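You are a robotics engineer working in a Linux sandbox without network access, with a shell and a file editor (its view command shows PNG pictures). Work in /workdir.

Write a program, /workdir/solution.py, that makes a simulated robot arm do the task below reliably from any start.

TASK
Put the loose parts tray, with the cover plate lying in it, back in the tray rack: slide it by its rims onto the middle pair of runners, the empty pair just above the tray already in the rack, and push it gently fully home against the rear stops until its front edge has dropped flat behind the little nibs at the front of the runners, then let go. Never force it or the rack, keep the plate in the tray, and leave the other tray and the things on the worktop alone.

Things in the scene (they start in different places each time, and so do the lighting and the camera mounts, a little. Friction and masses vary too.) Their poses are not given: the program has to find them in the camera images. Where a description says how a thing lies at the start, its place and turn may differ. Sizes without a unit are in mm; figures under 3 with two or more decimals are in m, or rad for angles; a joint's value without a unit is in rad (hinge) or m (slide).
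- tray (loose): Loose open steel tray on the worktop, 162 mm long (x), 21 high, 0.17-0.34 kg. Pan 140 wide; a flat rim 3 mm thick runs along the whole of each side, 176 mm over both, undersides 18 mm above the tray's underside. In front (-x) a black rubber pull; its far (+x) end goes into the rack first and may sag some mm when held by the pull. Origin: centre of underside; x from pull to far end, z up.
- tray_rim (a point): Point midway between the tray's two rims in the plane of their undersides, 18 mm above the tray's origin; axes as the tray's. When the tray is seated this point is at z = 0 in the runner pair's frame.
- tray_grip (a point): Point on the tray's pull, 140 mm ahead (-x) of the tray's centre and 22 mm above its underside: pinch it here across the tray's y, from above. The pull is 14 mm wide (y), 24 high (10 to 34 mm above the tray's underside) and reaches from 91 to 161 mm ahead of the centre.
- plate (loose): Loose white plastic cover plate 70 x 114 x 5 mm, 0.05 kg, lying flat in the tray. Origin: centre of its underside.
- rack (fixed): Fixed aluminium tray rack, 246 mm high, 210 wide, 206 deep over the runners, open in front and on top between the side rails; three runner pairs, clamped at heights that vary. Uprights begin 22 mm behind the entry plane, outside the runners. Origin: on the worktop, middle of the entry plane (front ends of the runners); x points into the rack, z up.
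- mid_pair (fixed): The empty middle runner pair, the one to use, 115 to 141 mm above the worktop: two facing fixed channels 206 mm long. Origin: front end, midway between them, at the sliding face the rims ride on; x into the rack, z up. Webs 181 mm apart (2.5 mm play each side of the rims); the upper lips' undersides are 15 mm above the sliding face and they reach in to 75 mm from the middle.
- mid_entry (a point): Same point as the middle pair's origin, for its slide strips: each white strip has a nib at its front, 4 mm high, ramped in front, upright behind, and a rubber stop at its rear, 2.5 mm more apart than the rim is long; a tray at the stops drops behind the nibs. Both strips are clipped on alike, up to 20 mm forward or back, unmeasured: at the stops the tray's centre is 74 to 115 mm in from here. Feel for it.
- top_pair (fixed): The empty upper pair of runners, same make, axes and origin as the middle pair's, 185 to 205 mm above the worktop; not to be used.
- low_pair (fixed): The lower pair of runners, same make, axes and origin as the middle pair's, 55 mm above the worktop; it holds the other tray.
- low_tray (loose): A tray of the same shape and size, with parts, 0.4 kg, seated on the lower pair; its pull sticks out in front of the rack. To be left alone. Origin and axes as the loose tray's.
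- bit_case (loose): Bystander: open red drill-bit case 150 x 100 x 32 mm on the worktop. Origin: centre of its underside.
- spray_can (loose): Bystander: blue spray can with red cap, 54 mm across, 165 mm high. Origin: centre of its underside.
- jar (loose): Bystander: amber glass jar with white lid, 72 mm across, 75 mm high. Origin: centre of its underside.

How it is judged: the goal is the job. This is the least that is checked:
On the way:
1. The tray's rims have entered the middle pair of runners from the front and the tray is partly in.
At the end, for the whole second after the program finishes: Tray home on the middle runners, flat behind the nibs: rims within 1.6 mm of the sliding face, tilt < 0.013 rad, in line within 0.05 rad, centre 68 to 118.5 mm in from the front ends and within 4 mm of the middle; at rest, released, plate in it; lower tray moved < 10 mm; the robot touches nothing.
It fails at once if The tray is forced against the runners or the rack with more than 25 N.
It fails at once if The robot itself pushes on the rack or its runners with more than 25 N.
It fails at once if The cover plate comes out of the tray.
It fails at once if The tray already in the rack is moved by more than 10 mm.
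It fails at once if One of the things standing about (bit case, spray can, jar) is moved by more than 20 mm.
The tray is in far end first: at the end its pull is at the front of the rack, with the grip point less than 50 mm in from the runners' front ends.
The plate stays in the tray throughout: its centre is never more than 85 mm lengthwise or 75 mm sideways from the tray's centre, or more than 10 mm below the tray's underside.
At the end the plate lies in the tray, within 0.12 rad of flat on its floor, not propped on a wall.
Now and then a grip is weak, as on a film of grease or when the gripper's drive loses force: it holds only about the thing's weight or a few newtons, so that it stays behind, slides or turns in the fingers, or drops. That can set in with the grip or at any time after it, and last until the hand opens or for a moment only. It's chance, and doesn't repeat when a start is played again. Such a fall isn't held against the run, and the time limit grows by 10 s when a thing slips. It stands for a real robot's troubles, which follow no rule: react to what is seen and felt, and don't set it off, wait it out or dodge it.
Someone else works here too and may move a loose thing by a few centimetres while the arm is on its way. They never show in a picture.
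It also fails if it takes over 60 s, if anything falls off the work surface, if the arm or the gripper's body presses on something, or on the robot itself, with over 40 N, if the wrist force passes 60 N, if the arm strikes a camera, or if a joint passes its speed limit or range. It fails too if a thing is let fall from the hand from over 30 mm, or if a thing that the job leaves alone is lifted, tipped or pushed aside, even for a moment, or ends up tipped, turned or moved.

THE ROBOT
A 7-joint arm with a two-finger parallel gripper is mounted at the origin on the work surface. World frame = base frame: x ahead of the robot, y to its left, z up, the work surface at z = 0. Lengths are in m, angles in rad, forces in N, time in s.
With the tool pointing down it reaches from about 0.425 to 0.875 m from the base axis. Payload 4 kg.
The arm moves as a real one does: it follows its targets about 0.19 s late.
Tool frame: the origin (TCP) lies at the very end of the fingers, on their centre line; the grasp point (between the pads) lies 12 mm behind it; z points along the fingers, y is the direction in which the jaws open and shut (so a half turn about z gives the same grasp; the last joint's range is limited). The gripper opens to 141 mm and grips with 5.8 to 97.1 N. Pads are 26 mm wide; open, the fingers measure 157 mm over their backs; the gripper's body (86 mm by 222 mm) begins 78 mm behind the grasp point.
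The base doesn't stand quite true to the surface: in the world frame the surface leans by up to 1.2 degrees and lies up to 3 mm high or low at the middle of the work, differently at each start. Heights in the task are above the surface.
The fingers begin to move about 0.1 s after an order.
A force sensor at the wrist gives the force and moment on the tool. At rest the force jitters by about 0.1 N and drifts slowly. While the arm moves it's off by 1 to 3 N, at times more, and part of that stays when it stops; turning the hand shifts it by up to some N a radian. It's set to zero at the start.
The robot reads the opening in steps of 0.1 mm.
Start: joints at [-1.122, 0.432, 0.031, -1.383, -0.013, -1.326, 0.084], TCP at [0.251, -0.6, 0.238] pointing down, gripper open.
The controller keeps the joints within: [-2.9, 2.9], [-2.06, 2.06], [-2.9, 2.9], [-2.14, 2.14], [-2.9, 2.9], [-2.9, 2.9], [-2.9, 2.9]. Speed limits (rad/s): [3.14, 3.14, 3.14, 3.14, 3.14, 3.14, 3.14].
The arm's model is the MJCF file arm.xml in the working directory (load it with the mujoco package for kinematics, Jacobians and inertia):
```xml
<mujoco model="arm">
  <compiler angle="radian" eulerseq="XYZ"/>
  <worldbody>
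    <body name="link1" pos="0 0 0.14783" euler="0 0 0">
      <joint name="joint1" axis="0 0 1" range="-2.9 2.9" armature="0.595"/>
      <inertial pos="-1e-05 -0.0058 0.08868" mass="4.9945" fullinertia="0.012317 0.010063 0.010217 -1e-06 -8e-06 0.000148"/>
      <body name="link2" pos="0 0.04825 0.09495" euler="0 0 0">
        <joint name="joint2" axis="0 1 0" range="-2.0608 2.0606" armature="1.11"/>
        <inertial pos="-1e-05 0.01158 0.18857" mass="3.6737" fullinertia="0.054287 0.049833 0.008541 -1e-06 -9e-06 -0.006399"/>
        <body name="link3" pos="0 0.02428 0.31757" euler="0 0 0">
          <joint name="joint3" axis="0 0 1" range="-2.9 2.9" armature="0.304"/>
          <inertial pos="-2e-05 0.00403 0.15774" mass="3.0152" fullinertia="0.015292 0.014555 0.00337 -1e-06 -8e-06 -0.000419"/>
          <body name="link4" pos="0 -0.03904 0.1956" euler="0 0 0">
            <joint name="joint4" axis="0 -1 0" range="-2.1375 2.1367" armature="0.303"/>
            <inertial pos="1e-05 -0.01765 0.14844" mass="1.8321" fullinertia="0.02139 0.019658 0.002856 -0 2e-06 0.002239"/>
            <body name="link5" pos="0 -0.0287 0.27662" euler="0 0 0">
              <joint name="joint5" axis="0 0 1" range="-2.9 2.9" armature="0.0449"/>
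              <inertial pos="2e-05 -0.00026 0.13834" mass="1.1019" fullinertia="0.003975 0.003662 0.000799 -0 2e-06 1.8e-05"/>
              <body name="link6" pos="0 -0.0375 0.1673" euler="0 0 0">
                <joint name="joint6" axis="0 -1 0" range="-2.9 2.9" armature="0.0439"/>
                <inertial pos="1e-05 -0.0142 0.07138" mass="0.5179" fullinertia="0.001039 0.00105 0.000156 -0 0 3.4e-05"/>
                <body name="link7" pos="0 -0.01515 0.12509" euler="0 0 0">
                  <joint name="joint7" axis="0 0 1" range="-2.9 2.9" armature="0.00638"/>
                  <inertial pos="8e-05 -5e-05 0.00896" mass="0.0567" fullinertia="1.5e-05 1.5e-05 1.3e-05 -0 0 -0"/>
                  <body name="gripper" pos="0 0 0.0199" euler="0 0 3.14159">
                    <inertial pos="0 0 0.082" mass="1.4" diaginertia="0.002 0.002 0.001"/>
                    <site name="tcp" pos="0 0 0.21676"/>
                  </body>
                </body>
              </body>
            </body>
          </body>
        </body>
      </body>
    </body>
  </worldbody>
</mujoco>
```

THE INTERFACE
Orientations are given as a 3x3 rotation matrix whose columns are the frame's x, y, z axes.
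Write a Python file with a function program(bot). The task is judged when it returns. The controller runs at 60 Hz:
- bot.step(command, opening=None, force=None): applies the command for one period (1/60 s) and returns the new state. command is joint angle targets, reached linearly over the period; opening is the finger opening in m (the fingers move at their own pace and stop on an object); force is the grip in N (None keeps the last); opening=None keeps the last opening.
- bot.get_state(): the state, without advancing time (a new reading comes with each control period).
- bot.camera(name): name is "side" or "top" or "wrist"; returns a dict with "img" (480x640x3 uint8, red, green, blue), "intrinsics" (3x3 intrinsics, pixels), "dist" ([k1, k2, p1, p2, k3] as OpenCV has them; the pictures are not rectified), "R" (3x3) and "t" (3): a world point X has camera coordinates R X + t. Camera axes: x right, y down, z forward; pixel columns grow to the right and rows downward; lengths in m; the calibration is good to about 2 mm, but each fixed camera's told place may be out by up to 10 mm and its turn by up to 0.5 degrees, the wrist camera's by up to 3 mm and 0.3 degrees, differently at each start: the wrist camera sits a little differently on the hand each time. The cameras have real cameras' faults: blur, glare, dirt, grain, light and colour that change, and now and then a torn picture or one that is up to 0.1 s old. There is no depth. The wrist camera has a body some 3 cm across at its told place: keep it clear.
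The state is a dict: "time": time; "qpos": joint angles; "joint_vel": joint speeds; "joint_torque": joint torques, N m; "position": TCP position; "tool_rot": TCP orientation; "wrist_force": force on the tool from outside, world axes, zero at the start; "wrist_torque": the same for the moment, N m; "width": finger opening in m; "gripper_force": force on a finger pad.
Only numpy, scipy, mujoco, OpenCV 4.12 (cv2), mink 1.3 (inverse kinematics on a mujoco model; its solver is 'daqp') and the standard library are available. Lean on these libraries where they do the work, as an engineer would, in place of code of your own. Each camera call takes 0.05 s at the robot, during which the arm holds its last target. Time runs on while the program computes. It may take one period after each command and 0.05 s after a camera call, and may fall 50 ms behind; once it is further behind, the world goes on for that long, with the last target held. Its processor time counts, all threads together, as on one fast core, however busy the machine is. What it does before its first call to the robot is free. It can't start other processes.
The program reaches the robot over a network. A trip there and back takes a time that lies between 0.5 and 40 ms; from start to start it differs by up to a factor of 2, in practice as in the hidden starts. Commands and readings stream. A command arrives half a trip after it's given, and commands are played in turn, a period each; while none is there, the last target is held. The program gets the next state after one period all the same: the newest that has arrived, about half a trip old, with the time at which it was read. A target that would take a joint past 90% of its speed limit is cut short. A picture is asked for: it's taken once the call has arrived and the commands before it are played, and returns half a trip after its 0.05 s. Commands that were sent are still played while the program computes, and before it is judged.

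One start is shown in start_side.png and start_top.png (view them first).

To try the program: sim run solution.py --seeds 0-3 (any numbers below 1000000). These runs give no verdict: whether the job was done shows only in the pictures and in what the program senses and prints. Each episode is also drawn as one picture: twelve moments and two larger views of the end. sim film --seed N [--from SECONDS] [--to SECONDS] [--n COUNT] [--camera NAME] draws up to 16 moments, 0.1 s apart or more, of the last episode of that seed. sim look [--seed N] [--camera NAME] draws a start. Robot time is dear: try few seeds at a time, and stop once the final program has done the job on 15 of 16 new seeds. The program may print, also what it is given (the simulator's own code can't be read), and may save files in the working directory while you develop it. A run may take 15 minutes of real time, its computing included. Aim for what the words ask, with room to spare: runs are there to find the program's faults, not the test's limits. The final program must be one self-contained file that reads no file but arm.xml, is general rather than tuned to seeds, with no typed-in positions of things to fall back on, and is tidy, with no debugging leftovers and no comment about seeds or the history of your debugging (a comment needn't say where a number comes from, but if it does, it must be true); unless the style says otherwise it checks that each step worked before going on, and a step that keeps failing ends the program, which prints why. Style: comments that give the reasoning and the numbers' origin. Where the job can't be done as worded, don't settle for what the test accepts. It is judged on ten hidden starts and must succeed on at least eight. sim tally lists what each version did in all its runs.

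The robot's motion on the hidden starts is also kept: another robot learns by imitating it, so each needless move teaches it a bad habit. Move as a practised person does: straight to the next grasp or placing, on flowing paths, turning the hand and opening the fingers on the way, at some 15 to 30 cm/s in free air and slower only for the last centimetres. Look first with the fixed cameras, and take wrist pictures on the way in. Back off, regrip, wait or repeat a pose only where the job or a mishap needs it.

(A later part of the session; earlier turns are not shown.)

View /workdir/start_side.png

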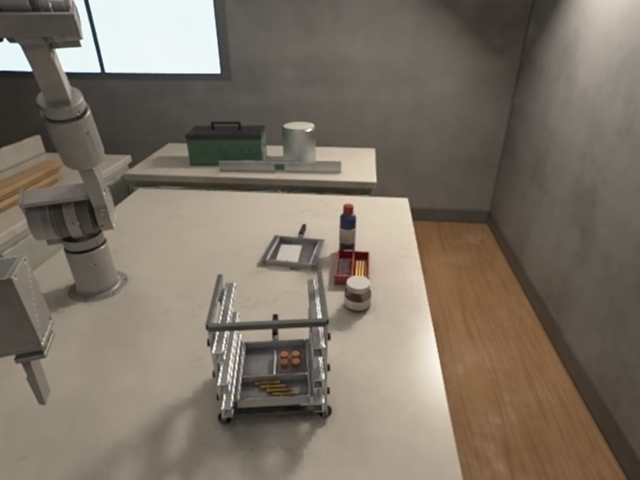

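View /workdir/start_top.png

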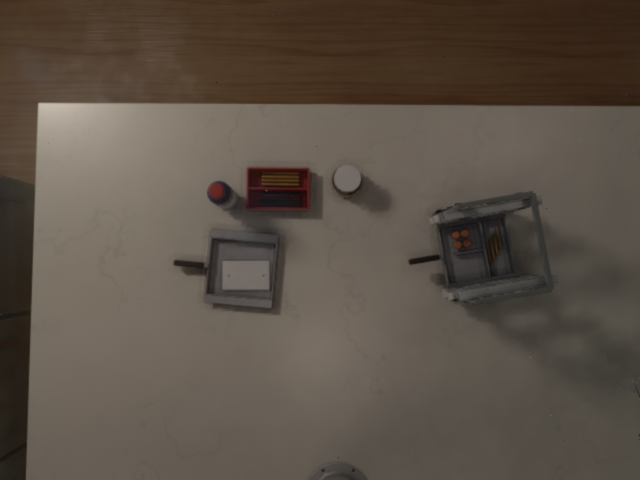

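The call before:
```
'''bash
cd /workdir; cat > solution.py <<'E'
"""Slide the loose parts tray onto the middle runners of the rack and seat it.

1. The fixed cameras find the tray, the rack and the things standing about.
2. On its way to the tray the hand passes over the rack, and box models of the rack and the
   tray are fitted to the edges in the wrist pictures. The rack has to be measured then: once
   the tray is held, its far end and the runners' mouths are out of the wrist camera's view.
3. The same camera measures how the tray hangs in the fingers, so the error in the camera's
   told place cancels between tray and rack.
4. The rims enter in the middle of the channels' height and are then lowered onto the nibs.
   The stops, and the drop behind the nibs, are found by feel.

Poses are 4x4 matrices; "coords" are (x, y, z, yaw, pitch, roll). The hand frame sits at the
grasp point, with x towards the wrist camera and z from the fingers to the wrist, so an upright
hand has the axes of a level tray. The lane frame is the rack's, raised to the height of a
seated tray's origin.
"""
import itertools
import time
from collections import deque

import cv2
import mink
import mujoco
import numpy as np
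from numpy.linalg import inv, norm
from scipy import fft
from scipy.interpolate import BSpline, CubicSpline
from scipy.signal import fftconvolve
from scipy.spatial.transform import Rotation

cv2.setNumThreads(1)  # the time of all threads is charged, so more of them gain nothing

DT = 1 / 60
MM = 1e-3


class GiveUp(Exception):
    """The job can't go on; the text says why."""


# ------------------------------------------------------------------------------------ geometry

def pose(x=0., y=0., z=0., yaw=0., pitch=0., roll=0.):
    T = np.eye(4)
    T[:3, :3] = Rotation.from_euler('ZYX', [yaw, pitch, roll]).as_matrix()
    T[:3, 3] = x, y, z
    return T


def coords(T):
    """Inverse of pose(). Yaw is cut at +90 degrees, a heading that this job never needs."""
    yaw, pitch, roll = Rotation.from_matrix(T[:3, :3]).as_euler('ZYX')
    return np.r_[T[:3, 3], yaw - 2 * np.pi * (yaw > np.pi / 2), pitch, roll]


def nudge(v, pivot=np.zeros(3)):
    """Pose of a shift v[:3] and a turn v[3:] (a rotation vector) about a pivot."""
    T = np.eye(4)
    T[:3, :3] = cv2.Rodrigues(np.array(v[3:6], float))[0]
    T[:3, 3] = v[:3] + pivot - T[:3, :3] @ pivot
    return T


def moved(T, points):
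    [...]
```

           + ring_mean(2 * gx * gy, .075, .030, .041, np.sin(angle)))
    jar = cv2.minMaxLoc(vacant * lid)[3]
    return np.add(can, (u0, v0)), np.add(jar, (u0, v0)), case + (u0, v0)


class Scene:
    """What is known of the rack, the loose tray and the things standing about."""

    def __init__(self, top, side):
        self.top, self.side, self.wrist_fix, self.shape = top, side, np.zeros(6), RACK.shape
        finish(top.prepare())
        outlines = find_tray_outlines(top)
        racked = [T @ pose(-RACK.shape[2]) for T in outlines if holds_parts(top, T)]
        self.rack = best_of(top, RACK, racked, 'the rack')
        self.find_tray(top, outlines)
        self.bystanders = find_bystanders(top, [(RACK, self.rack), (TRAY, self.tray)])
        self.place_obstacles()

    @property
    def lane(self):
        return self.rack @ pose(z=self.shape[0] - RIM)

    def find_tray(self, top, outlines):
        loose = [T for T in outlines if norm((inv(self.rack) @ T)[:2, 3] - RACK.shape[2:]) > .15]
        self.tray = best_of(top, TRAY, loose, 'the tray')

    def lying(self, T):
        """The pose flat on the worktop below T. The rack shows how the worktop leans."""
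        x, y, _, yaw = coords(inv(self.rack) @ T)[:4]
        return self.rack @ pose(x, y, 0, yaw)

    def place_obstacles(self):
        """Fill the bystanders with spheres (x, y, z, radius), and add the rack's front and top."""
        can, jar, case = self.bystanders
        can, jar = self.top.on_level(can, .165, self.rack)[:2], self.top.on_level(jar, .075, self.rack)[:2]
        a, b, _, d = [self.top.on_level(corner, .032, self.rack)[:2] for corner in case]
        things = [[*can, z, .027] for z in np.linspace(.027, .112, 10)]
        things += [[*can, z, .018] for z in np.linspace(.13, .152, 4)]  # the cap is narrower
        things += [[*jar, .039, .036]]
        things += [[*jar + .028 * np.array([np.cos(t), np.sin(t)]), .067, .009] for t in np.arange(16) * np.pi / 8]
        things += [[*a + s * (b - a) + t * (d - a), .016, .017]
                   for s, t in itertools.product(np.linspace(.1, .9, 6), repeat=2)]
        X = RACK.points(self.shape)
        X = X[(X[:, 0] < .025) | (X[:, 2] > .24)][::3]
        strips = [[-.02, y, self.shape[0]] for y in (-.09, -.075, .075, .09)]  # as far out as they may be
        spheres = np.vstack([things, np.c_[np.vstack([X, strips]), np.full(len(X) + 4, MM)]])
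        self.obstacles = np.c_[moved(self.rack, spheres[:, :3]), spheres[:, 3]]
        self.things = self.obstacles[:len(things)]

    def fit_rack(self, views, T, reaches):
        self.rack, self.shape, found = yield from fit(
            views, RACK, T, self.shape, [.01, .01, .005, .012, .012, .03], reaches, np.r_[.1, 0, 0], True)
        return found

    def measure_heights(self):
        """From above, a runner's upper and lower lips look alike; the side camera tells them apart."""
        yield from self.side.prepare()
        _, seen = yield from search([self.side], RACK, self.rack, self.shape, [span(.04, .002)] * 2, span(.015, .015), 0)
        self.side.stay_on(seen, self.rack)
        for reaches in ((3, 3, 2), (2, 2, 2)):
            self.shape = yield from scan_heights([self.side], self.rack, self.shape)
            yield from self.fit_rack([self.top, self.side], self.rack, reaches)

    def measure_rack(self, views):
        """Fit the rack, and the cameras' errors, to the wrist views and the fixed ones together."""
        fixed, first_guess, tray_guess = [self.top, self.side], self.rack, self.top.told @ self.tray
        for view in views:
            yield from view.prepare()
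        _, T = yield from search(views, RACK, self.rack, self.shape, [span(.027, .003)] * 2, span(.015, .015))
        T, _, _ = yield from fit(views, RACK, T, self.shape, [.01, .01, .005, .005, .005, .015],
                                 (6, 5, 4), np.r_[.1, 0, 0], True)
        # A picture that is older than its told pose shows the rack displaced: leave it out.
        fresh = []
        for view in views:
            near, _ = yield from search([view], RACK, T, self.shape, [span(.003, .001)] * 2)
            far, _ = yield from search([view], RACK, T, self.shape, [span(.03, .0015)] * 2)
            if far < near + .02:
                fresh.append(view)
        views = fresh if len(fresh) > 1 else views
        _, T = yield from search(views, RACK, T, self.shape, [span(.008, .0005), span(.002, .0005)])
        for view in fixed:
            view.stay_on(first_guess, T)
        self.shape = yield from scan_heights(views + [self.side], T, self.shape)
        yield from self.fit_rack(views + fixed, T, (4, 3, 3, 3))
        found = yield from self.fit_rack(views + fixed, self.rack, (2.5, 2.5, 2, 2))
        print('RACK', round(found, 2), len(fresh), coords(self.lane) * 1e3, self.shape * 1e3, views[0].fix[3:] * 1e3)
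        if found < .3:
            raise GiveUp("can't measure the rack in the wrist pictures")
        self.wrist_fix = views[0].fix
        self.tray = self.lying(inv(self.top.extrinsic) @ tray_guess)
        self.place_obstacles()

    def measure_tray(self, view, pitches=(0,)):
        """Find the tray on the worktop, some centimetres from where it was; True if it is there.

        pitches are the slopes to try for a tray whose far end may be propped on something.
        """
        yield from view.prepare()
        tried = []
        for pitch in pitches:
            T = self.lying(self.tray) @ nudge([0, 0, -.01 * (pitch < 0), 0, pitch, 0], TRAY_BOXES[0, 0] * [1, 0, 1])
            tried.append((yield from search([view], TRAY, T, TRAY.shape, [span(.06, .003)] * 2, span(.3, .06))))
        T = max(tried, key=lambda t: t[0])[1]
        _, T = yield from search([view], TRAY, T, TRAY.shape, [span(.006, .0015)] * 2, span(.04, .02))
        T, _, found = yield from fit([view], TRAY, T, TRAY.shape,
                                     [.005, .005, .002, .002, .002 if len(pitches) == 1 else .04, .02], (5, 4, 3, 3, 2.5))
        print('TRAY', round(_, 2) if 0 else '', round(max(t[0] for t in tried), 2), round(found, 2), coords(inv(self.rack) @ T) * 1e3, (T - self.tray)[:3, 3] * 1e3)
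        if found > TRAY_FOUND:
            self.tray = T
        return found > TRAY_FOUND


TRAY_FOUND = .25


def measure_hold(view, hold):
    """The tray's pose in the hand frame, or None; it may have turned and slid in the fingers."""
    yield from view.prepare()
    grasp = inv(hold)[:3, 3]
    turns = np.arange(-.2, 1.1, .035) - coords(hold)[4] + TILT
    s0, T = yield from search([view], TRAY, hold, TRAY.shape, [np.arange(-.042, .022, .003), span(.018, .003)],
                              turns, 1, grasp)
    score, T = yield from search([view], TRAY, T, TRAY.shape, [span(.004, .001), span(.008, .001)], span(.06, .015), 1, grasp)
    T, _, found = yield from fit_hold([view], T)
    print('HOLD', round(s0, 2), round(score, 2), round(found, 2), coords(inv(T)) * 1e3, moved(grip_pose() @ T, [HALF, 0, 0]) * 1e3)
    return T if found > TRAY_FOUND else None


def fit_hold(views, hold):
    # The pads keep the tray square to the jaws, so only its pitch is really free.
    return fit(views, TRAY, hold, TRAY.shape, [.003, .002, .003, .003, .03, .008], (5, 4, 3, 3, 2.5, 2.5), inv(hold)[:3, 3])


# ------------------------------------------------------------------------------------ planning

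OPEN = 46 * MM  # 16 mm to spare on each side of the pull
# The gripper's body, the fingers at that opening, and the wrist camera, in the hand frame.
HAND_BOXES = MM * np.array([[[-43, -111, 78], [43, 111, 200]], [[-13, -32, -12], [13, 32, 78]],
                            [[55, 3, 170], [85, 33, 200]]])
# With an upright hand the gripper's body would meet the top runners before the tray is home
# (it reaches 43 mm ahead of a grasp point that ends as little as 25 mm before them). Leaning
# back by 18 degrees leaves 11 mm there, and the body still clears the 75 mm jar when picking.
GRIP_X, GRIP_Z, TILT = -143 * MM, 23 * MM, np.radians(18)


def grip_pose(x=GRIP_X, tilt=TILT, z=GRIP_Z):
    """The hand in the tray's frame."""
    return pose(x, 0, z, pitch=-tilt)


def gaps(poses, boxes, spheres):
    """For each of the poses, the least distance from the boxes to the spheres."""
    poses = np.float32(poses)
    X = (np.float32(spheres[:, :3]) - poses[:, None, :3, 3]) @ poses[:, :3, :3]
    least = np.inf
    for low, high in np.float32(boxes):
        outside = np.maximum(np.maximum(low - X, X - high), 0)
        least = np.minimum(least, (np.sqrt(np.einsum('ijk,ijk->ij', outside, outside)) - spheres[:, 3]).min(1))
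    return least


def loaded_gaps(hands, hold, spheres):
    return np.minimum(gaps(hands, HAND_BOXES, spheres), gaps(hands @ hold, TRAY_BOXES, spheres))


def column(T):
    """A pose and the way straight up from it."""
    return np.array([pose(z=z) @ T for z in (0, .03, .06, .09)])


def choose_grip(tray, spheres):
    """The usual grip or, where something stands in the hand's way, the most like it that fits."""
    options = sorted(itertools.product((GRIP_X, -.125, -.108), np.radians([18, 12, 6, 0, 26, 34, 42])),
                     key=lambda o: 4 * abs(o[0] - GRIP_X) + abs(o[1] - TILT))
    best = -np.inf, None
    for x, tilt in options:
        grip = grip_pose(x, tilt + coords(tray)[4] * (coords(tray)[4] < -.06))
        room = gaps(column(tray @ grip), HAND_BOXES, spheres).min()
        if room > 7 * MM:
            return grip
        best = max(best, (room, grip), key=lambda b: b[0])
        yield
    if best[0] < 2 * MM:
        raise GiveUp("there is no room for the hand at the tray's pull")
    return best[1]


def curve(controls, count):
    """Points on the clamped B-spline of control coords: smooth, and never overshooting them."""
    degree = min(3, len(controls) - 1)
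    knots = np.r_[[0] * degree, np.linspace(0, 1, len(controls) - degree + 1), [1] * degree]
    return BSpline(knots, np.array(controls), degree)(np.linspace(0, 1, count))


def poses_along(path):
    T = np.tile(np.eye(4), (len(path), 1, 1))
    T[:, :3, :3], T[:, :3, 3] = Rotation.from_euler('ZYX', path[:, 3:]).as_matrix(), path[:, :3]
    return T


def stride(path):
    """Lengths of a path's steps; a turn counts as the travel of a point 0.2 m out."""
    return norm(np.diff(path, axis=0) * [1, 1, 1, .2, .2, .2], axis=1) + 1e-9


def timed(controls, speed, accel=.7, end_speed=0.):
    """Hand coords for each control period; speed is a number or a function of the path's points."""
    path = curve(controls, 200)
    ds = stride(path)
    bend = norm(np.diff(np.diff(path[:, :3], axis=0) / ds[:, None], axis=0), axis=1) / ds[1:]
    v = np.minimum(speed(path) if callable(speed) else speed, np.r_[0, np.sqrt(accel / (bend + 1e-6)), end_speed])
    for i in range(1, len(v)):
        v[i] = min(v[i], np.sqrt(v[i - 1] ** 2 + 2 * accel * ds[i - 1]))
    for i in range(len(v) - 2, -1, -1):
        v[i] = min(v[i], np.sqrt(v[i + 1] ** 2 + 2 * accel * ds[i]))
    t = np.r_[0, np.cumsum(2 * ds / (v[1:] + v[:-1]))]
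    return CubicSpline(t, path)(np.linspace(0, t[-1], int(t[-1] / DT) + 2)[1:])


def plan_carry(scene, start, hold, end):
    """Control coords of the shortest clear route from start to the tray's lane coords end.

    The routes tried go up, perhaps first back out from under the lower tray's pull, then round
    or over what stands in the way, and join the lane going forwards.
    """
    lane, grip = scene.lane, inv(hold)
    goal = coords(lane @ pose(*end) @ grip)
    climb = max(0, goal[2] - start[2])
    backwards = -np.r_[lane[:3, 0], 0, 0, 0]
    routes = []
    for back, over, run, side in itertools.product((0, .04, .08), (0, .08), (0, .06, .13, .2), (0, -.05)):
        up = np.r_[start[:4], goal[4:]] + back * backwards  # levelled, in case the tray has turned
        controls = [start] + [raised(up, 5 * MM)] * (back > 0)
        controls += [raised(up, .35 * climb + .01), raised(up, climb + over)]
        if run:
            controls.append(coords(lane @ pose(-run - .025, side, over) @ pose(*end) @ grip))
        controls += [raised(goal, .003 + over / 2) + .025 * backwards, goal]
        if run or not side:
            routes.append(controls)
    yield
    best = np.inf, None
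    for controls in sorted(routes, key=lambda c: stride(c).sum()):
        path = curve(controls, 30)
        room = loaded_gaps(poses_along(path), hold, scene.obstacles)
        # 15 mm of room is wanted, but only so much can be had near a tight start or end.
        s = np.r_[0, np.cumsum(stride(path))]
        wanted = np.minimum(.015, np.minimum(room[0] + .06 * s, room[-1] + .03 * (s[-1] - s)) - 3 * MM)
        lacking = (wanted - room).max()
        if lacking <= 0:
            return controls
        if room[1:].min() > min(0, room[0], room[-1]) - 2 * MM:
            best = min(best, (lacking, controls), key=lambda b: b[0])
        yield
    if best[1] is None:
        raise GiveUp("there is no clear way to the rack")
    return best[1]


# ----------------------------------------------------------------------------------------- arm

class Chore:
    """A generator that runs in the background, and its result once it is done."""

    def __init__(self, job):
        self.job, self.done, self.result = job, False, None

    def work(self):
        try:
            next(self.job)
        except StopIteration as stop:
            self.done, self.result = True, stop.value


class Arm:
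    """Streams hand poses to the robot, and does its chores in each period's spare time."""

    def __init__(self, bot):
        model = mujoco.MjModel.from_xml_path('arm.xml')
        self.joints = mink.Configuration(model)
        self.reach = mink.FrameTask('tcp', 'site', position_cost=1., orientation_cost=.5)
        # The spare freedom keeps the elbow upright, and the last joint clear of its 2.9 rad limit.
        self.elbow = mink.PostureTask(model, 1e-3 * np.eye(7)[2])
        self.elbow.set_target(np.zeros(7))
        self.unwind = mink.PostureTask(model, 2e-3 * np.eye(7)[6])
        self.unwind.set_target(2.4 * np.eye(7)[6])
        self.limits = [mink.ConfigurationLimit(model, min_distance_from_limits=.02)]
        self.chores, self.wrenches = deque(), deque(maxlen=30)
        self.opening = self.force = None
        self.bot = bot
        self.read(bot.get_state())
        self.joints.update(self.state['qpos'])
        self.target = coords(self.hand)

    def read(self, state):
        self.state, self.woke = state, time.process_time()
        tcp = np.eye(4)
        tcp[:3, :3], tcp[:3, 3] = state['tool_rot'], state['position']
        self.hand = tcp @ inv(TCP_IN_HAND)
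        self.wrenches.append(np.r_[state['wrist_force'], state['wrist_torque']])

    def wrench(self, count=3):
        """Mean of the last readings of force and moment, in world axes."""
        return np.mean(list(self.wrenches)[-count:], 0)

    def step(self, target=None):
        """One control period towards the hand coords target (None holds the last one)."""
        if target is not None:
            self.target = np.array(target)
            self.reach.set_target(mink.SE3.from_matrix(pose(*target) @ TCP_IN_HAND))
            for _ in range(2):
                tasks = [self.reach, self.elbow] + [self.unwind] * int(self.joints.q[6] > 2.4)
                change = mink.solve_ik(self.joints, tasks, 1., 'daqp', damping=4e-5, limits=self.limits)
                # Two steps of 0.02 rad a period stay well below the joints' speed limit.
                self.joints.integrate_inplace(change * min(1, .02 / (abs(change).max() + 1e-9)), 1.)
            if norm(self.reach.compute_error(self.joints)[:3]) > .03:
                raise GiveUp("the way leads out of the arm's reach")
        while self.chores and time.process_time() - self.woke < .7 * DT:
            self.chores[0].work()
            if self.chores[0].done:
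                self.chores.popleft()
        self.read(self.bot.step(self.joints.q.copy(), self.opening, self.force))

    def start(self, job):
        self.chores.append(Chore(job))
        return self.chores[-1]

    def result(self, chore):
        while not chore.done:
            self.step()
        return chore.result

    def work_out(self, job):
        return self.result(self.start(job))

    def wait(self, seconds, until=lambda: False):
        for _ in range(round(seconds / DT)):
            if until():
                return True
            self.step()
        return until()

    def arrived(self, within=1.5 * MM):
        return norm(self.hand[:3, 3] - self.target[:3]) < within

    def move(self, *controls, speed, most_force=np.inf):
        """Follow a curve. Stops where it is, and returns False, if it is pushed up too hard."""
        before = self.wrench(10)[2]
        for target in timed([self.target, *controls], speed):
            self.step(target)
            if self.wrench()[2] - before > most_force:
                self.step(coords(self.hand))
                return False
        self.wait(.5, self.arrived)
        return True

    def look(self, name):
        view = View(name, self.bot.camera(name))
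        self.read(self.bot.get_state())
        return view

    def steady_look(self, name):
        """The median of three pictures from a fixed camera, which does away with a torn one."""
        view, b, c = [self.look(name) for _ in range(3)]
        view.img = np.maximum(np.minimum(view.img, b.img), np.minimum(np.maximum(view.img, b.img), c.img))
        return view


class Glide:
    """Six numbers that glide to each new wanted value (critically damped, in about 0.5 s)."""

    def __init__(self, value=np.zeros(6)):
        self.value, self.wanted, self.rate = np.array(value), np.array(value), np.zeros(6)

    def advance(self):
        self.rate = self.rate + DT * (100 * (self.wanted - self.value) - 20 * self.rate)
        self.value = self.value + DT * self.rate
        return self.value

    @property
    def left(self):
        return stride([self.wanted, self.value])[0]


# ----------------------------------------------------------------------------------------- job

CRUISE = .28
GRIP_FORCE = 90.  # the pads hold the tray's whole moment, up to 0.55 N m, by friction alone
PULL_WIDTH = 14 * MM
# The rims' undersides may be 0 to 12 mm above the sliding face, and the nibs take up 4 mm.
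FLOAT = 7 * MM
LINE_UP = np.r_[-HALF - .042, 0, FLOAT, 0, 0, 0]  # the carry ends with the far end 42 mm before the rack
GATE = -HALF - .024      # the tray's centre when its far end is just short of strips that stick out
INSIDE = -HALF + .028    # ... when it is on the strips, even ones that are set back
RESTS = .055             # ... when it lies safely on the runners without the hand
FEEL_FROM, FEEL_TO = .068, .120  # the stops are met at 74 to 115 mm
SENSOR = np.r_[0, 0, .2]  # about where the wrist's moments are taken, in the hand frame
HAND_MOMENT = 1.39       # the empty hand's measured moment per sine of its tilt, N m


def dead_band(value, width):
    return value - np.clip(value, -width, width)


class Job:

    def __init__(self, bot):
        self.arm = arm = Arm(bot)
        # The hand is still at rest, so this picture gives the camera's told place on it.
        self.mount = arm.look('wrist').told @ arm.hand
        self.scene = Scene(arm.steady_look('top'), arm.steady_look('side'))
        self.grip = grip_pose()

    def run(self):
        self.check_lane(8 * MM)
        at_pull = self.approach()
        self.check_lane(3 * MM)
        for _ in range(4):
            if at_pull and self.pick() and self.bring_in():
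                self.seat()
                return
            self.put_down()
            at_pull = self.approach_again()
        raise GiveUp("the tray keeps slipping, or can't be gripped")

    def check_lane(self, doubt):
        """The tray can only go in straight, so nothing may stand in its last length of travel."""
        trays = [self.scene.lane @ pose(x, 0, FLOAT) for x in np.linspace(-HALF, HALF, 5)]
        room = gaps(trays, TRAY_BOXES, self.scene.things).min()
        print('LANE', room * 1e3)
        if room < -doubt:
            raise GiveUp("the spray can stands in the tray's only way into the rack, and must be left alone")

    # ---- pictures

    def wrist_view(self):
        """A wrist picture, taken again if it is torn, with the fingers left out."""
        view = self.arm.look('wrist')
        if view.is_torn():
            print('TORN')
            view = self.arm.look('wrist')
        half = self.arm.state['width'] / 2
        view.hide(self.mount, mirrored(-.015, .015, half - .002, half + .012, -.016, .08))
        view.fix = self.scene.wrist_fix
        return view

    def hand_view(self):
        """A wrist picture in the hand's frame: there the held tray is still, so its age is no matter."""
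        view = self.wrist_view()
        boxes = rack_boxes(self.scene.shape)
        to_camera = view.extrinsic @ self.scene.rack
        if (inv(self.scene.lane) @ self.arm.hand)[0, 3] > -.2:
            view.hide(to_camera, boxes[boxes[:, 1, 2] > self.scene.shape[0] + .01] + [[-3 * MM], [3 * MM]])
        view.told = self.mount
        return view

    def see_tray(self, view, pitches=(0,)):
        view.fix = self.scene.wrist_fix  # the rack's fit may have ended since the picture was taken
        seen = yield from self.scene.measure_tray(view, pitches)
        self.grip = yield from choose_grip(self.scene.tray, self.scene.things)
        return seen

    # ---- going to the pull

    def approach(self):
        """One sweep from the start over the rack, looking at it, and down to the pull."""
        arm, rack = self.arm, self.scene.rack
        arm.start(self.scene.measure_heights())
        self.grip = finish(choose_grip(self.scene.tray, self.scene.things))
        goal = coords(self.scene.tray @ self.grip)
        side = np.clip((inv(rack) @ arm.hand)[1, 3], -.12, .12)
        look = np.radians(28)  # leaning back this far, the camera sees the runners' whole length
        over = [coords(rack @ pose(x, y, z, pitch=-tilt)) for x, y, z, tilt in
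                ((.2, side, .35, look / 2), (.03, side / 3, .325, look), (-.17, 0, .27, look))]
        rise = raised(arm.target, .05) + .1 * (over[0] - arm.target)
        route = self.route_to(goal, rise, *over, raised(goal, .21), raised(goal, .09))
        # Pictures at four places along the rack's axis; the arm gets there 0.19 s after the route.
        along = moved(inv(rack), route[:, :3])[:, 0]
        marks = {np.argmax(along < max(x, along[-1] + .02)) + 11 + i for i, x in enumerate((.025, -.035, -.095, -.15))}
        arm.opening, arm.force = OPEN, GRIP_FORCE
        views = []
        for i in range(max(marks) + 1):
            arm.step(route[i])
            if i in marks:
                views.append(self.wrist_view())
        arm.start(self.scene.measure_rack(views))
        return self.descend(route[max(marks) + 1:], [.17, .085])

    def route_to(self, goal, *via):
        """A route that slows down over its last centimetres."""
        return timed([self.arm.target, *via, goal],
                     lambda path: np.minimum(CRUISE, .05 + 1.4 * norm(path[:, :3] - goal[:3], axis=1)))

    def descend(self, route, heights):
        """Follow a route to the pull, correcting it from pictures taken at these heights above it."""
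        arm, goal, shift = self.arm, route[-1], Glide()
        heights, chore, looks = deque(heights), None, 0
        progress, pace, unloaded = 0., 1., arm.wrench(10)[2]
        while progress < len(route) - 1 or shift.left > .5 * MM or not arm.arrived():
            at = route[int(progress)] + progress % 1 * (route[int(np.ceil(progress))] - route[int(progress)])
            above, busy = at[2] - goal[2], bool(arm.chores)
            shift.wanted = coords(self.scene.tray @ self.grip) - goal
            # A tray that wasn't seen, or wasn't where it had just been, is looked at once more.
            unsure = chore and chore.done and (not chore.result or stride([expected, shift.wanted])[0] > .012 and not heights)
            due = heights and arm.hand[2, 3] - goal[2] < heights[0]
            if due or (unsure and not heights and shift.left < 5 * MM):
                looks += 1
                if looks > 5:
                    return False
                if due:
                    heights.popleft()
                expected, chore = shift.wanted, arm.start(self.see_tray(self.wrist_view()))
            # The fingers stay above the pull until the last correction is made.
            stay = above < .05 and (busy or unsure or shift.left > 4 * MM)
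            pace += np.clip((not stay) - pace, -.12, .08)
            progress = min(progress + pace, len(route) - 1)
            arm.step(at + shift.advance())
            if above > .03:
                unloaded = arm.wrench(10)[2]
            elif arm.wrench()[2] - unloaded > 8:
                arm.step(raised(coords(arm.hand), 2 * MM))
                return above < 6 * MM  # on the worktop, which will do; or on the tray, which won't
        return True

    def approach_again(self):
        """Find the tray after it was put down or lost, and go to its pull."""
        arm, scene = self.arm, self.scene
        slopes = (0, -.12, -.24, -.36)
        if not arm.work_out(self.see_tray(self.wrist_view(), slopes)):
            # Draw back and up, out of the top camera's way, and search the whole worktop.
            clear = coords(scene.lying(arm.hand) @ pose(-.06, 0, .26, pitch=-TILT))
            arm.move(np.r_[arm.target[:2], clear[2:]], clear, speed=CRUISE)
            if not arm.work_out(self.see_tray(self.wrist_view(), slopes)):
                top = arm.steady_look('top')
                top.fix = scene.top.fix
                finish(top.prepare())
                scene.find_tray(top, find_tray_outlines(top))
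                self.grip = finish(choose_grip(scene.tray, scene.things))
        goal = coords(scene.tray @ self.grip)
        off = coords(inv(pose(*goal)) @ arm.hand)
        if abs(off[1]) < .011 and abs(off[3]) < .15 and norm(off[:3]) < .05:
            return arm.move(goal, speed=.08, most_force=8)  # the fingers are still astride the pull
        height = max(arm.target[2] - goal[2], .07)
        up = np.r_[arm.target[:2], goal[2] + height, arm.target[3:]]
        flat = abs(coords(inv(scene.rack) @ scene.tray)[4]) < .05
        return self.descend(self.route_to(goal, up, raised(goal, height), raised(goal, .05)), [.08] * flat)

    # ---- carrying

    def close(self):
        """Shut the fingers; True if the pull is between them."""
        arm = self.arm
        arm.opening, arm.force = 0., GRIP_FORCE
        arm.wait(.8, lambda: arm.state['gripper_force'] > .7 * GRIP_FORCE)
        return self.has_pull()

    def open(self):
        arm = self.arm
        arm.opening = OPEN
        arm.wait(.8, lambda: arm.state['width'] > .7 * OPEN)

    def has_pull(self):
        return abs(self.arm.state['width'] - PULL_WIDTH) < 4 * MM

    def pitch_moment(self, count):
        """The moment that tips the hand forward, less that of its own weight."""
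        hand = self.arm.hand
        return self.arm.wrench(count)[3:] @ hand[:3, 1] - HAND_MOMENT * hand[2, 0]

    def grip_failing(self, airborne=True):
        """The lightest tray gives 0.4 N m; that goes when it turns in the fingers or rests its far end."""
        weak = self.arm.state['gripper_force'] < .6 * GRIP_FORCE or not self.has_pull()
        return weak or (airborne and self.pitch_moment(5) - self.empty_moment < .18)

    def pick(self):
        arm = self.arm
        self.empty_moment, self.picked_at = self.pitch_moment(6), self.scene.tray
        # The tray will square itself to the real jaws, and those are square to the camera.
        self.hold = inv(nudge(self.scene.wrist_fix) @ self.mount) @ self.mount @ inv(self.grip)
        self.route = arm.start(plan_carry(self.scene, arm.target, self.hold, LINE_UP))
        return self.close() and not self.grip_failing(airborne=False)

    def bring_in(self):
        """Carry the tray to the rack and get its rims onto the strips; False if it needs a new grip."""
        arm = self.arm
        for _ in range(3):
            if self.carry(arm.result(self.route)) and self.enter():
                return True
            # After a slip: if the grip has come back and the tray has only turned a little in the
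            # fingers, leaning the hand further back levels it again.
            self.scene.tray = arm.hand @ self.hold
            arm.wait(.15)
            firm = arm.wait(.4, lambda: not self.grip_failing())
            hold = arm.work_out(measure_hold(self.hand_view(), self.hold)) if self.has_pull() else None
            print('SLIP', arm.state['time'], firm, arm.state['gripper_force'], self.pitch_moment(5) - self.empty_moment)
            if hold is None:
                return False
            self.hold = hold
            x, _, z, _, pitch, _ = coords(inv(hold))
            lane = np.array([self.scene.lane @ pose(s) @ inv(hold) for s in np.linspace(LINE_UP[0], FEEL_TO, 12)])
            if not (firm and not self.grip_failing() and -.153 < x < -.104 and .012 < z < .034 and -pitch < np.radians(40)
                    and gaps(lane, HAND_BOXES, self.scene.things).min() > 8 * MM):
                return False
            print("The tray turned in the fingers; levelling it.")
            self.route = arm.start(plan_carry(self.scene, arm.target, hold, LINE_UP))
        return False

    def carry(self, controls):
        """Fly to the line-up, measuring how the tray hangs; False as soon as it slips."""
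        arm, lane = self.arm, self.scene.lane
        route = timed(controls, .25, accel=.55, end_speed=.04)  # gently enough for the plate to stay put
        shift, chore, self.hold_views = Glide(), None, []
        for i, at in enumerate(route):
            arm.step(at + shift.advance())
            height = (inv(self.scene.rack) @ arm.hand)[2, 3]
            if self.grip_failing(airborne=height > .045 and i > 20):
                return False
            if chore is None and height > .11:  # high enough to stand out from its own shadow
                view = self.hand_view()
                chore = arm.start(measure_hold(view, self.hold))
            if chore and chore.result is not None and not self.hold_views:
                if self.has_slipped(chore.result):
                    return False
                self.hold, self.hold_views = chore.result, [view]
                shift.wanted = coords(lane @ pose(*LINE_UP) @ inv(self.hold)) - route[-1]
        return True

    def has_slipped(self, hold):
        """Whether the far end has moved by more than sag and measuring error account for."""
        return norm(moved(hold, [HALF, 0, 0]) - moved(self.hold, [HALF, 0, 0])) > .018

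    def confirm_hold(self, view):
        """The hold from a last picture before the rack, pooled with the earlier one if they agree."""
        hold = yield from measure_hold(view, self.hold)
        if hold is None:
            return self.hold if self.hold_views else None
        if self.hold_views and norm(moved(hold, [HALF, 0, 0]) - moved(self.hold, [HALF, 0, 0])) < 3 * MM:
            hold, _, _ = yield from fit_hold(self.hold_views + [view], hold)
        return hold

    def put_down(self):
        """Lay a tray that hangs in the fingers on the nearest clear bit of worktop, and let go."""
        arm, scene = self.arm, self.scene
        print("The grip has failed; gripping the tray afresh.")
        if self.has_pull():
            x, _, z = inv(self.hold)[:3, 3]
            grip = grip_pose(x, min(TILT, -coords(self.grip)[4]), np.clip(z, .02, .036))
            here = scene.lying(arm.hand) @ pose(-x)
            spots = [scene.lying(self.picked_at)] + [
                pose(*scene.rack[:3, :2] @ step) @ here
                for step in itertools.product(np.arange(0, -.16, -.025), span(.09, .03))]
            spots.sort(key=lambda T: norm((T - here)[:2, 3]))
            home = scene.lying(self.picked_at)
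            scene.tray = next(T for T in spots if np.allclose(T, home) or (
                norm((T @ grip)[:2, 3]) > .42 and loaded_gaps(column(T @ grip), inv(grip), scene.obstacles).min() > .015))
            goal = coords(scene.tray @ grip)
            # Turning the tray back in a firm grip takes some newtons at its far end.
            arm.move(np.r_[goal[:2], max(arm.target[2], goal[2]), goal[3:]], goal, most_force=18,
                     speed=lambda path: np.minimum(.16, .04 + 1.4 * norm(path[:, :3] - goal[:3], axis=1)))
        self.open()

    # ---- in the rack. Here the arm is steered by the tray's coords in the lane.

    def take_lane(self, aim):
        """Go on from the present target, and glide from there to the coords aim (all but x)."""
        self.steer = Glide(coords(inv(self.scene.lane) @ pose(*self.arm.target) @ self.hold))
        self.depth = self.steer.value[0]
        self.steer.wanted[1:] = aim[1:]

    def where(self):
        return coords(inv(self.scene.lane) @ self.arm.hand @ self.hold)

    def load(self):
        """What the rack does to the tray: force in lane axes, and the moment that yaws its centre."""
        hand, axes = self.arm.hand, self.scene.lane[:3, :3]
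        force, moment = np.split(self.arm.wrench() - self.tare, 2)
        lever = moved(hand, SENSOR) - (hand @ self.hold)[:3, 3]
        return force @ axes, (moment + np.cross(lever, force)) @ axes[:, 2]

    def slide(self, speed, press=None, comply=True):
        """One period along the lane, giving way to what the rims touch. Returns the push against it.

        With press, the tray is let down until the runners bear that many newtons. The gains keep
        the loop stable with contacts of some 5 N/mm and the arm's lag of 0.19 s.
        """
        force, moment = self.load()
        if comply:
            give = np.zeros(6)
            give[1] = np.clip(1.0 * MM * dead_band(force[1], 1.2), -6 * MM, 6 * MM)
            give[3] = np.clip(.03 * dead_band(moment, .12), -.02, .02) * (self.depth > 0)
            if press is None:
                give[2] = np.clip(1.0 * MM * dead_band(force[2], 1.5), -6 * MM, 6 * MM)
            elif force[2] > press or self.steer.value[2] > -5 * MM:
                give[2] = np.clip(2.2 * MM * (force[2] - press), -7 * MM, 7 * MM)
            self.steer.value, self.steer.wanted = self.steer.value + DT * give, self.steer.wanted + DT * give
        self.depth += speed * DT
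        self.arm.step(coords(self.scene.lane @ pose(self.depth, *self.steer.advance()[1:]) @ inv(self.hold)))
        return -force[0]

    def back_off(self, distance, speed=.05):
        """Take the target back from where the tray really is, which ends a push at once."""
        end = self.where()[0] - distance
        self.depth = min(self.depth, self.where()[0] - min(distance, MM))
        while self.depth > end:
            self.slide(-speed, comply=False)

    def enter(self):
        """Feed the far end into the channels; False if the tray slips before it is on the strips."""
        arm = self.arm
        self.tare = arm.wrench(10)
        self.take_lane(LINE_UP)
        chore, confirmed = arm.start(self.confirm_hold(self.hand_view())), False
        # If a rim meets the mouth: these shifts (away from the side that touched, up) are tried.
        shifts = deque(MM * np.array([(2.5, 0), (1, 4), (1, -4), (5, 0), (3, 4), (3, -4), (0, 8), (0, -7), (-2.5, 0)]))
        away, speed, lined_up = 0, .04, False
        while self.where()[0] < INSIDE:
            if chore.done and not confirmed:
                if chore.result is None or self.has_slipped(chore.result):
                    return False
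                self.hold, confirmed = chore.result, True
                self.take_lane(LINE_UP)
            if not lined_up:
                off = self.where() - self.steer.wanted
                lined_up = confirmed and stride([np.zeros(6), np.r_[0, off[1:]]])[0] < 1.5 * MM
            if self.where()[0] < GATE:
                self.tare = arm.wrench(12)
            wanted = .025 if lined_up else np.clip(4 * (GATE - self.depth), 0, .04)
            speed += np.clip(wanted - speed, -.004, .004)
            push = self.slide(speed, comply=self.where()[0] > GATE)
            if self.grip_failing(airborne=self.where()[0] < GATE + .002):
                self.back_off(max(0, self.where()[0] - GATE) + .005)
                return False
            if push > 3.5:
                moment = self.load()[1]
                print('BLOCK', arm.state['time'], self.where() * 1e3, self.load())
                self.back_off(5 * MM)
                if not shifts:
                    self.back_off(.03)
                    raise GiveUp("the rims won't go into the middle runners")
                print("A rim met the runner's mouth; shifting a little.")
                away = away or -np.sign(moment)
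                self.steer.wanted[1:3] = LINE_UP[1:3] + shifts.popleft() * [away, 1]
                for _ in range(25):
                    self.slide(0, comply=False)
                speed = 0
        print('IN', arm.state['time'], self.where() * 1e3)
        return True

    def seat(self):
        self.slide_in()
        for _ in range(4):
            if self.push_home():
                home = self.where()[0]
                self.open()
                if self.withdraw(home):
                    return
            self.regrip()
        raise GiveUp("the tray won't seat behind the nibs")

    def slide_in(self):
        """Push the tray in to where it would lie by itself, and grip it afresh there if need be."""
        arm, speed, chore, looked, slid, jams = self.arm, .025, None, -np.inf, False, 0
        while self.depth < RESTS or (chore and not chore.done):
            # A weak grip may slide along the pull unfelt, so one picture checks on it in good time.
            weak = self.grip_failing(airborne=False)
            if chore is None and self.depth > looked + .025 and (weak or slid or self.depth > .025):
                looked, chore = self.depth, arm.start(measure_hold(self.hand_view(), self.hold))
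            if chore and chore.done:
                hold, chore = chore.result, None
                if hold is not None and abs((inv(hold) - inv(self.hold))[0, 3]) > 6 * MM:
                    slip = (inv(hold) - inv(self.hold))[0, 3]
                    self.hold, self.depth, slid = self.hold @ pose(-slip), self.depth - slip, True
                    looked -= slip
                elif not (weak or slid) and looked > .025:
                    looked = np.inf
            if not self.has_pull():
                self.regrip()
                continue
            wanted = .03 if weak or slid else np.clip(2 * (FEEL_FROM - self.depth), .015, .08)
            speed += np.clip(wanted * (self.depth < RESTS + .005) - speed, -.005, .003)
            if self.slide(speed, press=2. if self.depth > .02 else None) > 7:
                print('JAM', arm.state['time'], self.where() * 1e3, self.load())
                jams, speed = jams + 1, 0
                self.back_off(4 * MM)
                if jams > 4:
                    raise GiveUp("the tray jams in the runners")
        body_front = moved(inv(self.hold), HAND_BOXES[0, 0] * [-1, 0, 1])[0]
        if slid or self.grip_failing(airborne=False) or FEEL_TO + body_front > 0:
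            self.regrip()

    def push_home(self):
        """Ride the nibs to the stops and let the front edge down; True if it is behind the nibs."""
        arm, heights, speed = self.arm, deque(maxlen=60), 0.02
        for firmness in (4., 7.):
            while self.slide(speed, press=2.) < firmness:
                speed = np.clip(2 * (FEEL_FROM - self.depth), .015, .03)
                heights.append(self.where()[2])
                if self.depth > FEEL_TO + 3 * MM or self.grip_failing(airborne=False):
                    print('NOSTOP', self.where() * 1e3)
                    return False
            stop = self.where()[0]
            print('STOP', arm.state['time'], self.where() * 1e3, self.load())
            # The rubber stops would hold the tray up by friction: keep only a touch on them.
            self.back_off(.5 * MM)
            borne = 0
            for _ in range(150):
                push = self.load()[0][0] * -1
                self.slide(np.clip(.8 * MM * (1.5 - push), -3 * MM, 2 * MM) * (self.depth < stop + MM or push > 1.5), press=5.)
                borne = borne + 1 if self.load()[0][2] > 4 else 0
                if borne > 8 or self.where()[2] < -4 * MM:
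                    break
            height = self.where()[2]
            drop = np.median(heights or [height]) - height
            print('SEAT', arm.state['time'], self.where() * 1e3, self.load(), 'drop', drop * 1e3)
            if self.grip_failing(airborne=False):
                return False
            if stop > FEEL_FROM and ((drop > 3 * MM and height < 2.5 * MM) or self.caught()):
                return True
        return False

    def caught(self):
        """When the drop leaves doubt: behind the nibs the tray can't come back more than 2.5 mm."""
        stop, caught = self.where()[0], False
        while self.where()[0] > stop - 5 * MM and not caught:
            caught = self.slide(-.008, press=3.) < -4.5
        print('TUG', caught, (self.where()[0] - stop) * 1e3)
        self.depth = self.where()[0]
        while caught and self.depth < stop - .3 * MM:
            self.slide(.008, press=3.)
        self.arm.wait(.2)
        return caught

    def find_in_lane(self, view):
        """The pose of a tray that lies, or hangs wedged, in the runners by itself; or None."""
        hand = self.arm.hand
        guess = inv(hand) @ self.scene.lane @ pose(self.depth, 0, 2 * MM)
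        hold = yield from measure_hold(view, guess)
        return None if hold is None else hand @ hold

    def withdraw(self, home):
        """Look that the tray has stayed home, and take the hand away along the fingers."""
        arm = self.arm
        self.depth = home
        chore = arm.start(self.find_in_lane(self.hand_view()))
        arm.move(coords(pose(*arm.target) @ pose(z=.07)), speed=.18)
        tray = arm.result(chore)
        print('END', None if tray is None else coords(inv(self.scene.lane) @ tray) * 1e3)
        return tray is None or (inv(self.scene.lane) @ tray)[0, 3] > home - 7 * MM

    def regrip(self):
        """Open the hand, which ends a weak grip, and take the usual grip on the tray in the runners."""
        arm, lane = self.arm, self.scene.lane
        print("Gripping the tray afresh in the rack.")
        for _ in range(3):
            self.depth = self.where()[0] if arm.opening == 0 else self.depth
            self.open()
            arm.wait(.15)
            before = arm.wrench(6)
            tray = arm.work_out(self.find_in_lane(self.hand_view()))
            if tray is None:
                raise GiveUp("lost sight of the tray in the rack")
            x, _, z, _, pitch, _ = coords(inv(lane) @ tray)
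            # Past its balance point the tray lies on the nibs; short of it, it hangs as seen.
            tray = lane @ (pose(x, 0, 2 * MM, pitch=.025) if x > RESTS - .015 else pose(x, 0, z, pitch=pitch))
            arm.move(coords(tray @ grip_pose()), speed=.08, most_force=8)
            arm.wait(.1)
            self.tare, self.hold, self.depth = self.tare + arm.wrench(6) - before, inv(grip_pose()), x
            if self.close() and not self.grip_failing(airborne=False):
                self.take_lane(np.r_[0, 0, 4 * MM, 0, 0, 0])
                return
        raise GiveUp("can't grip the tray in the rack")


def program(bot):
    try:
        Job(bot).run()
        print("The tray is home.")
    except GiveUp as why:
        print(f"Giving up: {why}.")
E
cat > devtail.py <<'E'

import sys; sys.path.insert(0,'/workdir')
from devlog import Log
np.set_printoptions(linewidth=200,suppress=True,precision=1)
_program=program
def program(bot):
    b=Log(bot)
    try: _program(b)
    finally: b.save()
E
cat solution.py devtail.py > dev.py; sim run dev.py --seeds 0-3
```

```text
seed 0: ran (28.65 s, 0.22 s of it while the program computed)
  peaks (forces smoothed over 0.04 s; joint_speed as a share of its limit): {'wrist_N': 8.98, 'joint_speed': 0.38}
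  printed:
    LANE 217.04394626617432
    RACK 0.55 4 [  450.3   -63.3   122.4 -1794.5    12.9    -5. ] [136.9 199.7  96.3   0.1] [  3.3  -6.3 -12. ]
    TRAY  0.56 0.48 [-240.6  129.1    3.9  119.4    1.4   -0.4] [-0.5  0.5  3.9]
    TORN
    TRAY  0.45 0.39 [-240.5  128.1    2.   109.4    0.1   -1.6] [-1.1  0.2 -1.8]
    LANE 213.3133064508438
    HOLD 0.33 0.37 0.46 [-124.8    2.    35.3   -2.3 -250.7    7.6] [64.6 -2.2  0.9]
    HOLD 0.38 0.38 0.54 [-125.3    2.    31.1   -6.1 -293.4    9. ] [63.9 -1.5 -3.8]
    IN 11.9333 [-52.8   0.    7.   -0.    0.    0. ]
    HOLD 0.35 0.3 0.45 [-125.3    2.1   29.    -7.6 -310.3   10.8] [63.5 -1.5 -5.2]
    Gripping the tray afresh in the rack.
    TORN
    HOLD 0.31 0.32 0.41 [-124.5    2.6   50.2   -1.  -176.9    8.8] [67.4 -3.1  1.4]
    STOP 19.6333 [117.2  -0.    1.9   1.2   1.4  -0.1] (array([-5.1,  0. ,  1. ]), np.float64(0.2889850472396996))
    SEAT 20.5833 [117.    0.2  -2.    3.9  -2.6   0.4] (array([-0.8,  0.6,  6. ]), np.float64(0.004779340116073526)) drop 4.508653021772145
    TORN
    HOLD 0.23 0.24 0.29 [-160.    -0.6    9.5   -2.9 -974.5    4.1] [  41.5    0.4 -132.3]
    END [ 93.3   0.5 -86.6   3.3 660.4  -1.6]
    Gripping the tray afresh in the rack.
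    TORN
    HOLD 0.27 0.28 0.43 [-161.4   -0.4   81.4    8.3 -327.7   -2. ] [ 98.3  -1.3 -61.7]
    STOP 24.2667 [111.2   0.5   2.1   1.3  23.5   0.5] (array([-4.6, -2.3,  8.4]), np.float64(0.47063524217302993))
    SEAT 24.4167 [111.4   0.6   3.1   0.5  15.7   1.6] (array([-4.8, -2.1,  8.2]), np.float64(0.5059704996646174)) drop -1.2004204563967473
    TUG True -2.167431550441634
    TORN
    HOLD 0.24 0.24 0.23 [-129.2   -2.4   18.    14.2 -830.6   -9.6] [ 31.    1.1 -96.4]
    END None
    The tray is home.
    log /workdir/data/log_19933_12398.pkl
seed 1: ran (20.12 s, 0.13 s of it while the program computed)
  peaks (forces smoothed over 0.04 s; joint_speed as a share of its limit): {'wrist_N': 6.89, 'joint_speed': 0.32}
  printed:
    LANE 71.47349005937576
    RACK 0.53 4 [  569.6  -168.9   121.  -1547.2     4.1   -18.9] [135.8 201.7  93.4  -0.4] [  1.6  -3.3 -13.1]
    TRAY  0.49 0.37 [-311.9 -140.9   -2.1  226.4   -0.1   -0. ] [ 0.1  0.9 -2.1]
    TRAY  0.41 0.39 [-321.7 -143.     0.8  229.1   -0.1   -0.3] [-2.3  9.7  2.9]
    LANE 74.51784944534302
    HOLD 0.25 0.24 0.25 [-152.1   -1.    23.8   16.3 -327.9    2.8] [89.7 -3.1 -4. ]
    HOLD 0.32 0.3 0.34 [-151.3   -0.9   23.9   14.9 -324.2    2.9] [89.  -2.9 -3.2]
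    IN 12.0667 [-52.8  -0.    7.   -0.   -0.   -0. ]
    HOLD 0.31 0.32 0.37 [-152.1   -2.4   25.6   18.6 -340.1    3.5] [89.4 -2.2 -8.6]
    STOP 16.5667 [93.9  0.3  5.2 -3.   2.7  2.9] (array([-5.2,  0.1,  0.7]), np.float64(-0.15154723825823363))
    SEAT 17.5333 [93.6 -0.2  1.7 -1.2 -2.5 -0.5] (array([-1.7,  0.1,  7.2]), np.float64(-0.18162323552600412)) drop 4.330879493290328
    HOLD 0.31 0.32 0.47 [-149.9    0.1   51.3   12.8  -51.3    9.6] [93.2 -3.6 33.5]
    END [ 100.4    0.    14.6    2.1 -274.2   -1.9]
    The tray is home.
    log /workdir/data/log_19907_12399.pkl
seed 2: ran (21.96 s, 0.12 s of it while the program computed)
  peaks (forces smoothed over 0.04 s; joint_speed as a share of its limit): {'wrist_N': 7.39, 'joint_speed': 0.43}
  printed:
    LANE 236.87804079055786
    TORN
    RACK 0.55 3 [  426.1  -251.8   106.7 -1754.1    18.7     1.5] [129.6 193.1  96.5   0.2] [ 4.5  3.6 -5. ]
    TRAY  0.45 0.54 [-485.9    6.1   -4.5  538.9   -0.2   -0.6] [-0.9  2.5 -4.4]
    TRAY  0.46 0.43 [-486.3    5.    -0.1  540.8   -0.8   -1.5] [-1.1  0.5  4.4]
    LANE 227.65949702262878
    HOLD 0.38 0.38 0.54 [-141.9   -0.5   27.1    6.8 -315.1   -2.9] [79.9 -0.7 -4.3]
    HOLD 0.36 0.36 0.49 [-142.3   -0.7   24.1    7.1 -342.6   -1.5] [79.5 -0.7 -7.5]
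    IN 12.6 [-52.7   0.    7.   -0.    0.   -0. ]
    HOLD 0.28 0.3 0.47 [-143.3   -1.1   20.6    6.1 -395.1    1.5] [ 78.9  -0.4 -15.7]
    STOP 18.4167 [114.4   0.6   3.5  -1.5   1.3   2.4] (array([-4.8, -1.1,  1.3]), np.float64(0.12442366121667425))
    SEAT 19.2833 [114.2   0.1  -0.3   0.3  -2.3  -0.1] (array([-1.7, -0.7,  8. ]), np.float64(0.05357466346883861)) drop 4.518745671028165
    TORN
    HOLD 0.24 0.24 0.22 [ -149.6    -0.     27.8    24.2 -1159.2   -14.6] [ -10.7   -2.3 -168. ]
    END None
    The tray is home.
    log /workdir/data/log_19910_12400.pkl
seed 3: ran (18.66 s, 0.12 s of it while the program computed)
  peaks (forces smoothed over 0.04 s; joint_speed as a share of its limit): {'wrist_N': 7.11, 'joint_speed': 0.3}
  printed:
    LANE 55.39654529094696
    RACK 0.56 4 [  602.3  -124.7   104.1 -1364.3     4.5    17. ] [122.9 192.7  95.9  -0. ] [  1.8  -4.4 -12.9]
    TRAY  0.6 0.49 [-251.   -15.     4.7  174.7   -1.    -1.1] [-1.   1.1  4.7]
    TRAY  0.57 0.49 [-249.6  -14.1    0.1  181.7   -0.2   -1.1] [ 1.2 -1.2 -4.7]
    LANE 48.528458535671234
    HOLD 0.44 0.42 0.58 [-140.9    0.5   27.2    6.9 -312.4    4.9] [78.9 -2.5 -3.8]
    HOLD 0.41 0.4 0.56 [-141.3   -0.    25.4    8.2 -325.5    3.6] [78.9 -2.2 -4.9]
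    IN 11.2083 [-52.8  -0.    7.   -0.   -0.   -0. ]
    HOLD 0.33 0.34 0.5 [-141.6   -0.4   21.4   13.  -365.1    3.6] [78.2 -2.8 -9.7]
    STOP 14.975 [83.6 -0.6  1.  -2.9  1.7  0.2] (array([-5. , -2.1,  1.2]), np.float64(0.25183320192094305))
    SEAT 15.8917 [82.8  1.9 -2.3  6.8 -1.4  1.7] (array([-1.7,  1.6,  6.6]), np.float64(-0.3165033228975539)) drop 4.243878505180706
    HOLD 0.32 0.32 0.39 [-141.7   -0.2   45.6    1.6 -161.3    6. ] [84.  -0.6 11.9]
    END [  90.4   -0.2   -0.5    2.9 -159.5   -1.2]
    The tray is home.
    log /workdir/data/log_19903_12401.pkl
seed 0 drawn, picture: /workdir/pics/film_18_0.png
seed 1 drawn, picture: /workdir/pics/film_18_1.png
seed 2 drawn, picture: /workdir/pics/film_18_2.png
seed 3 drawn, picture: /workdir/pics/film_18_3.png
4 run
```

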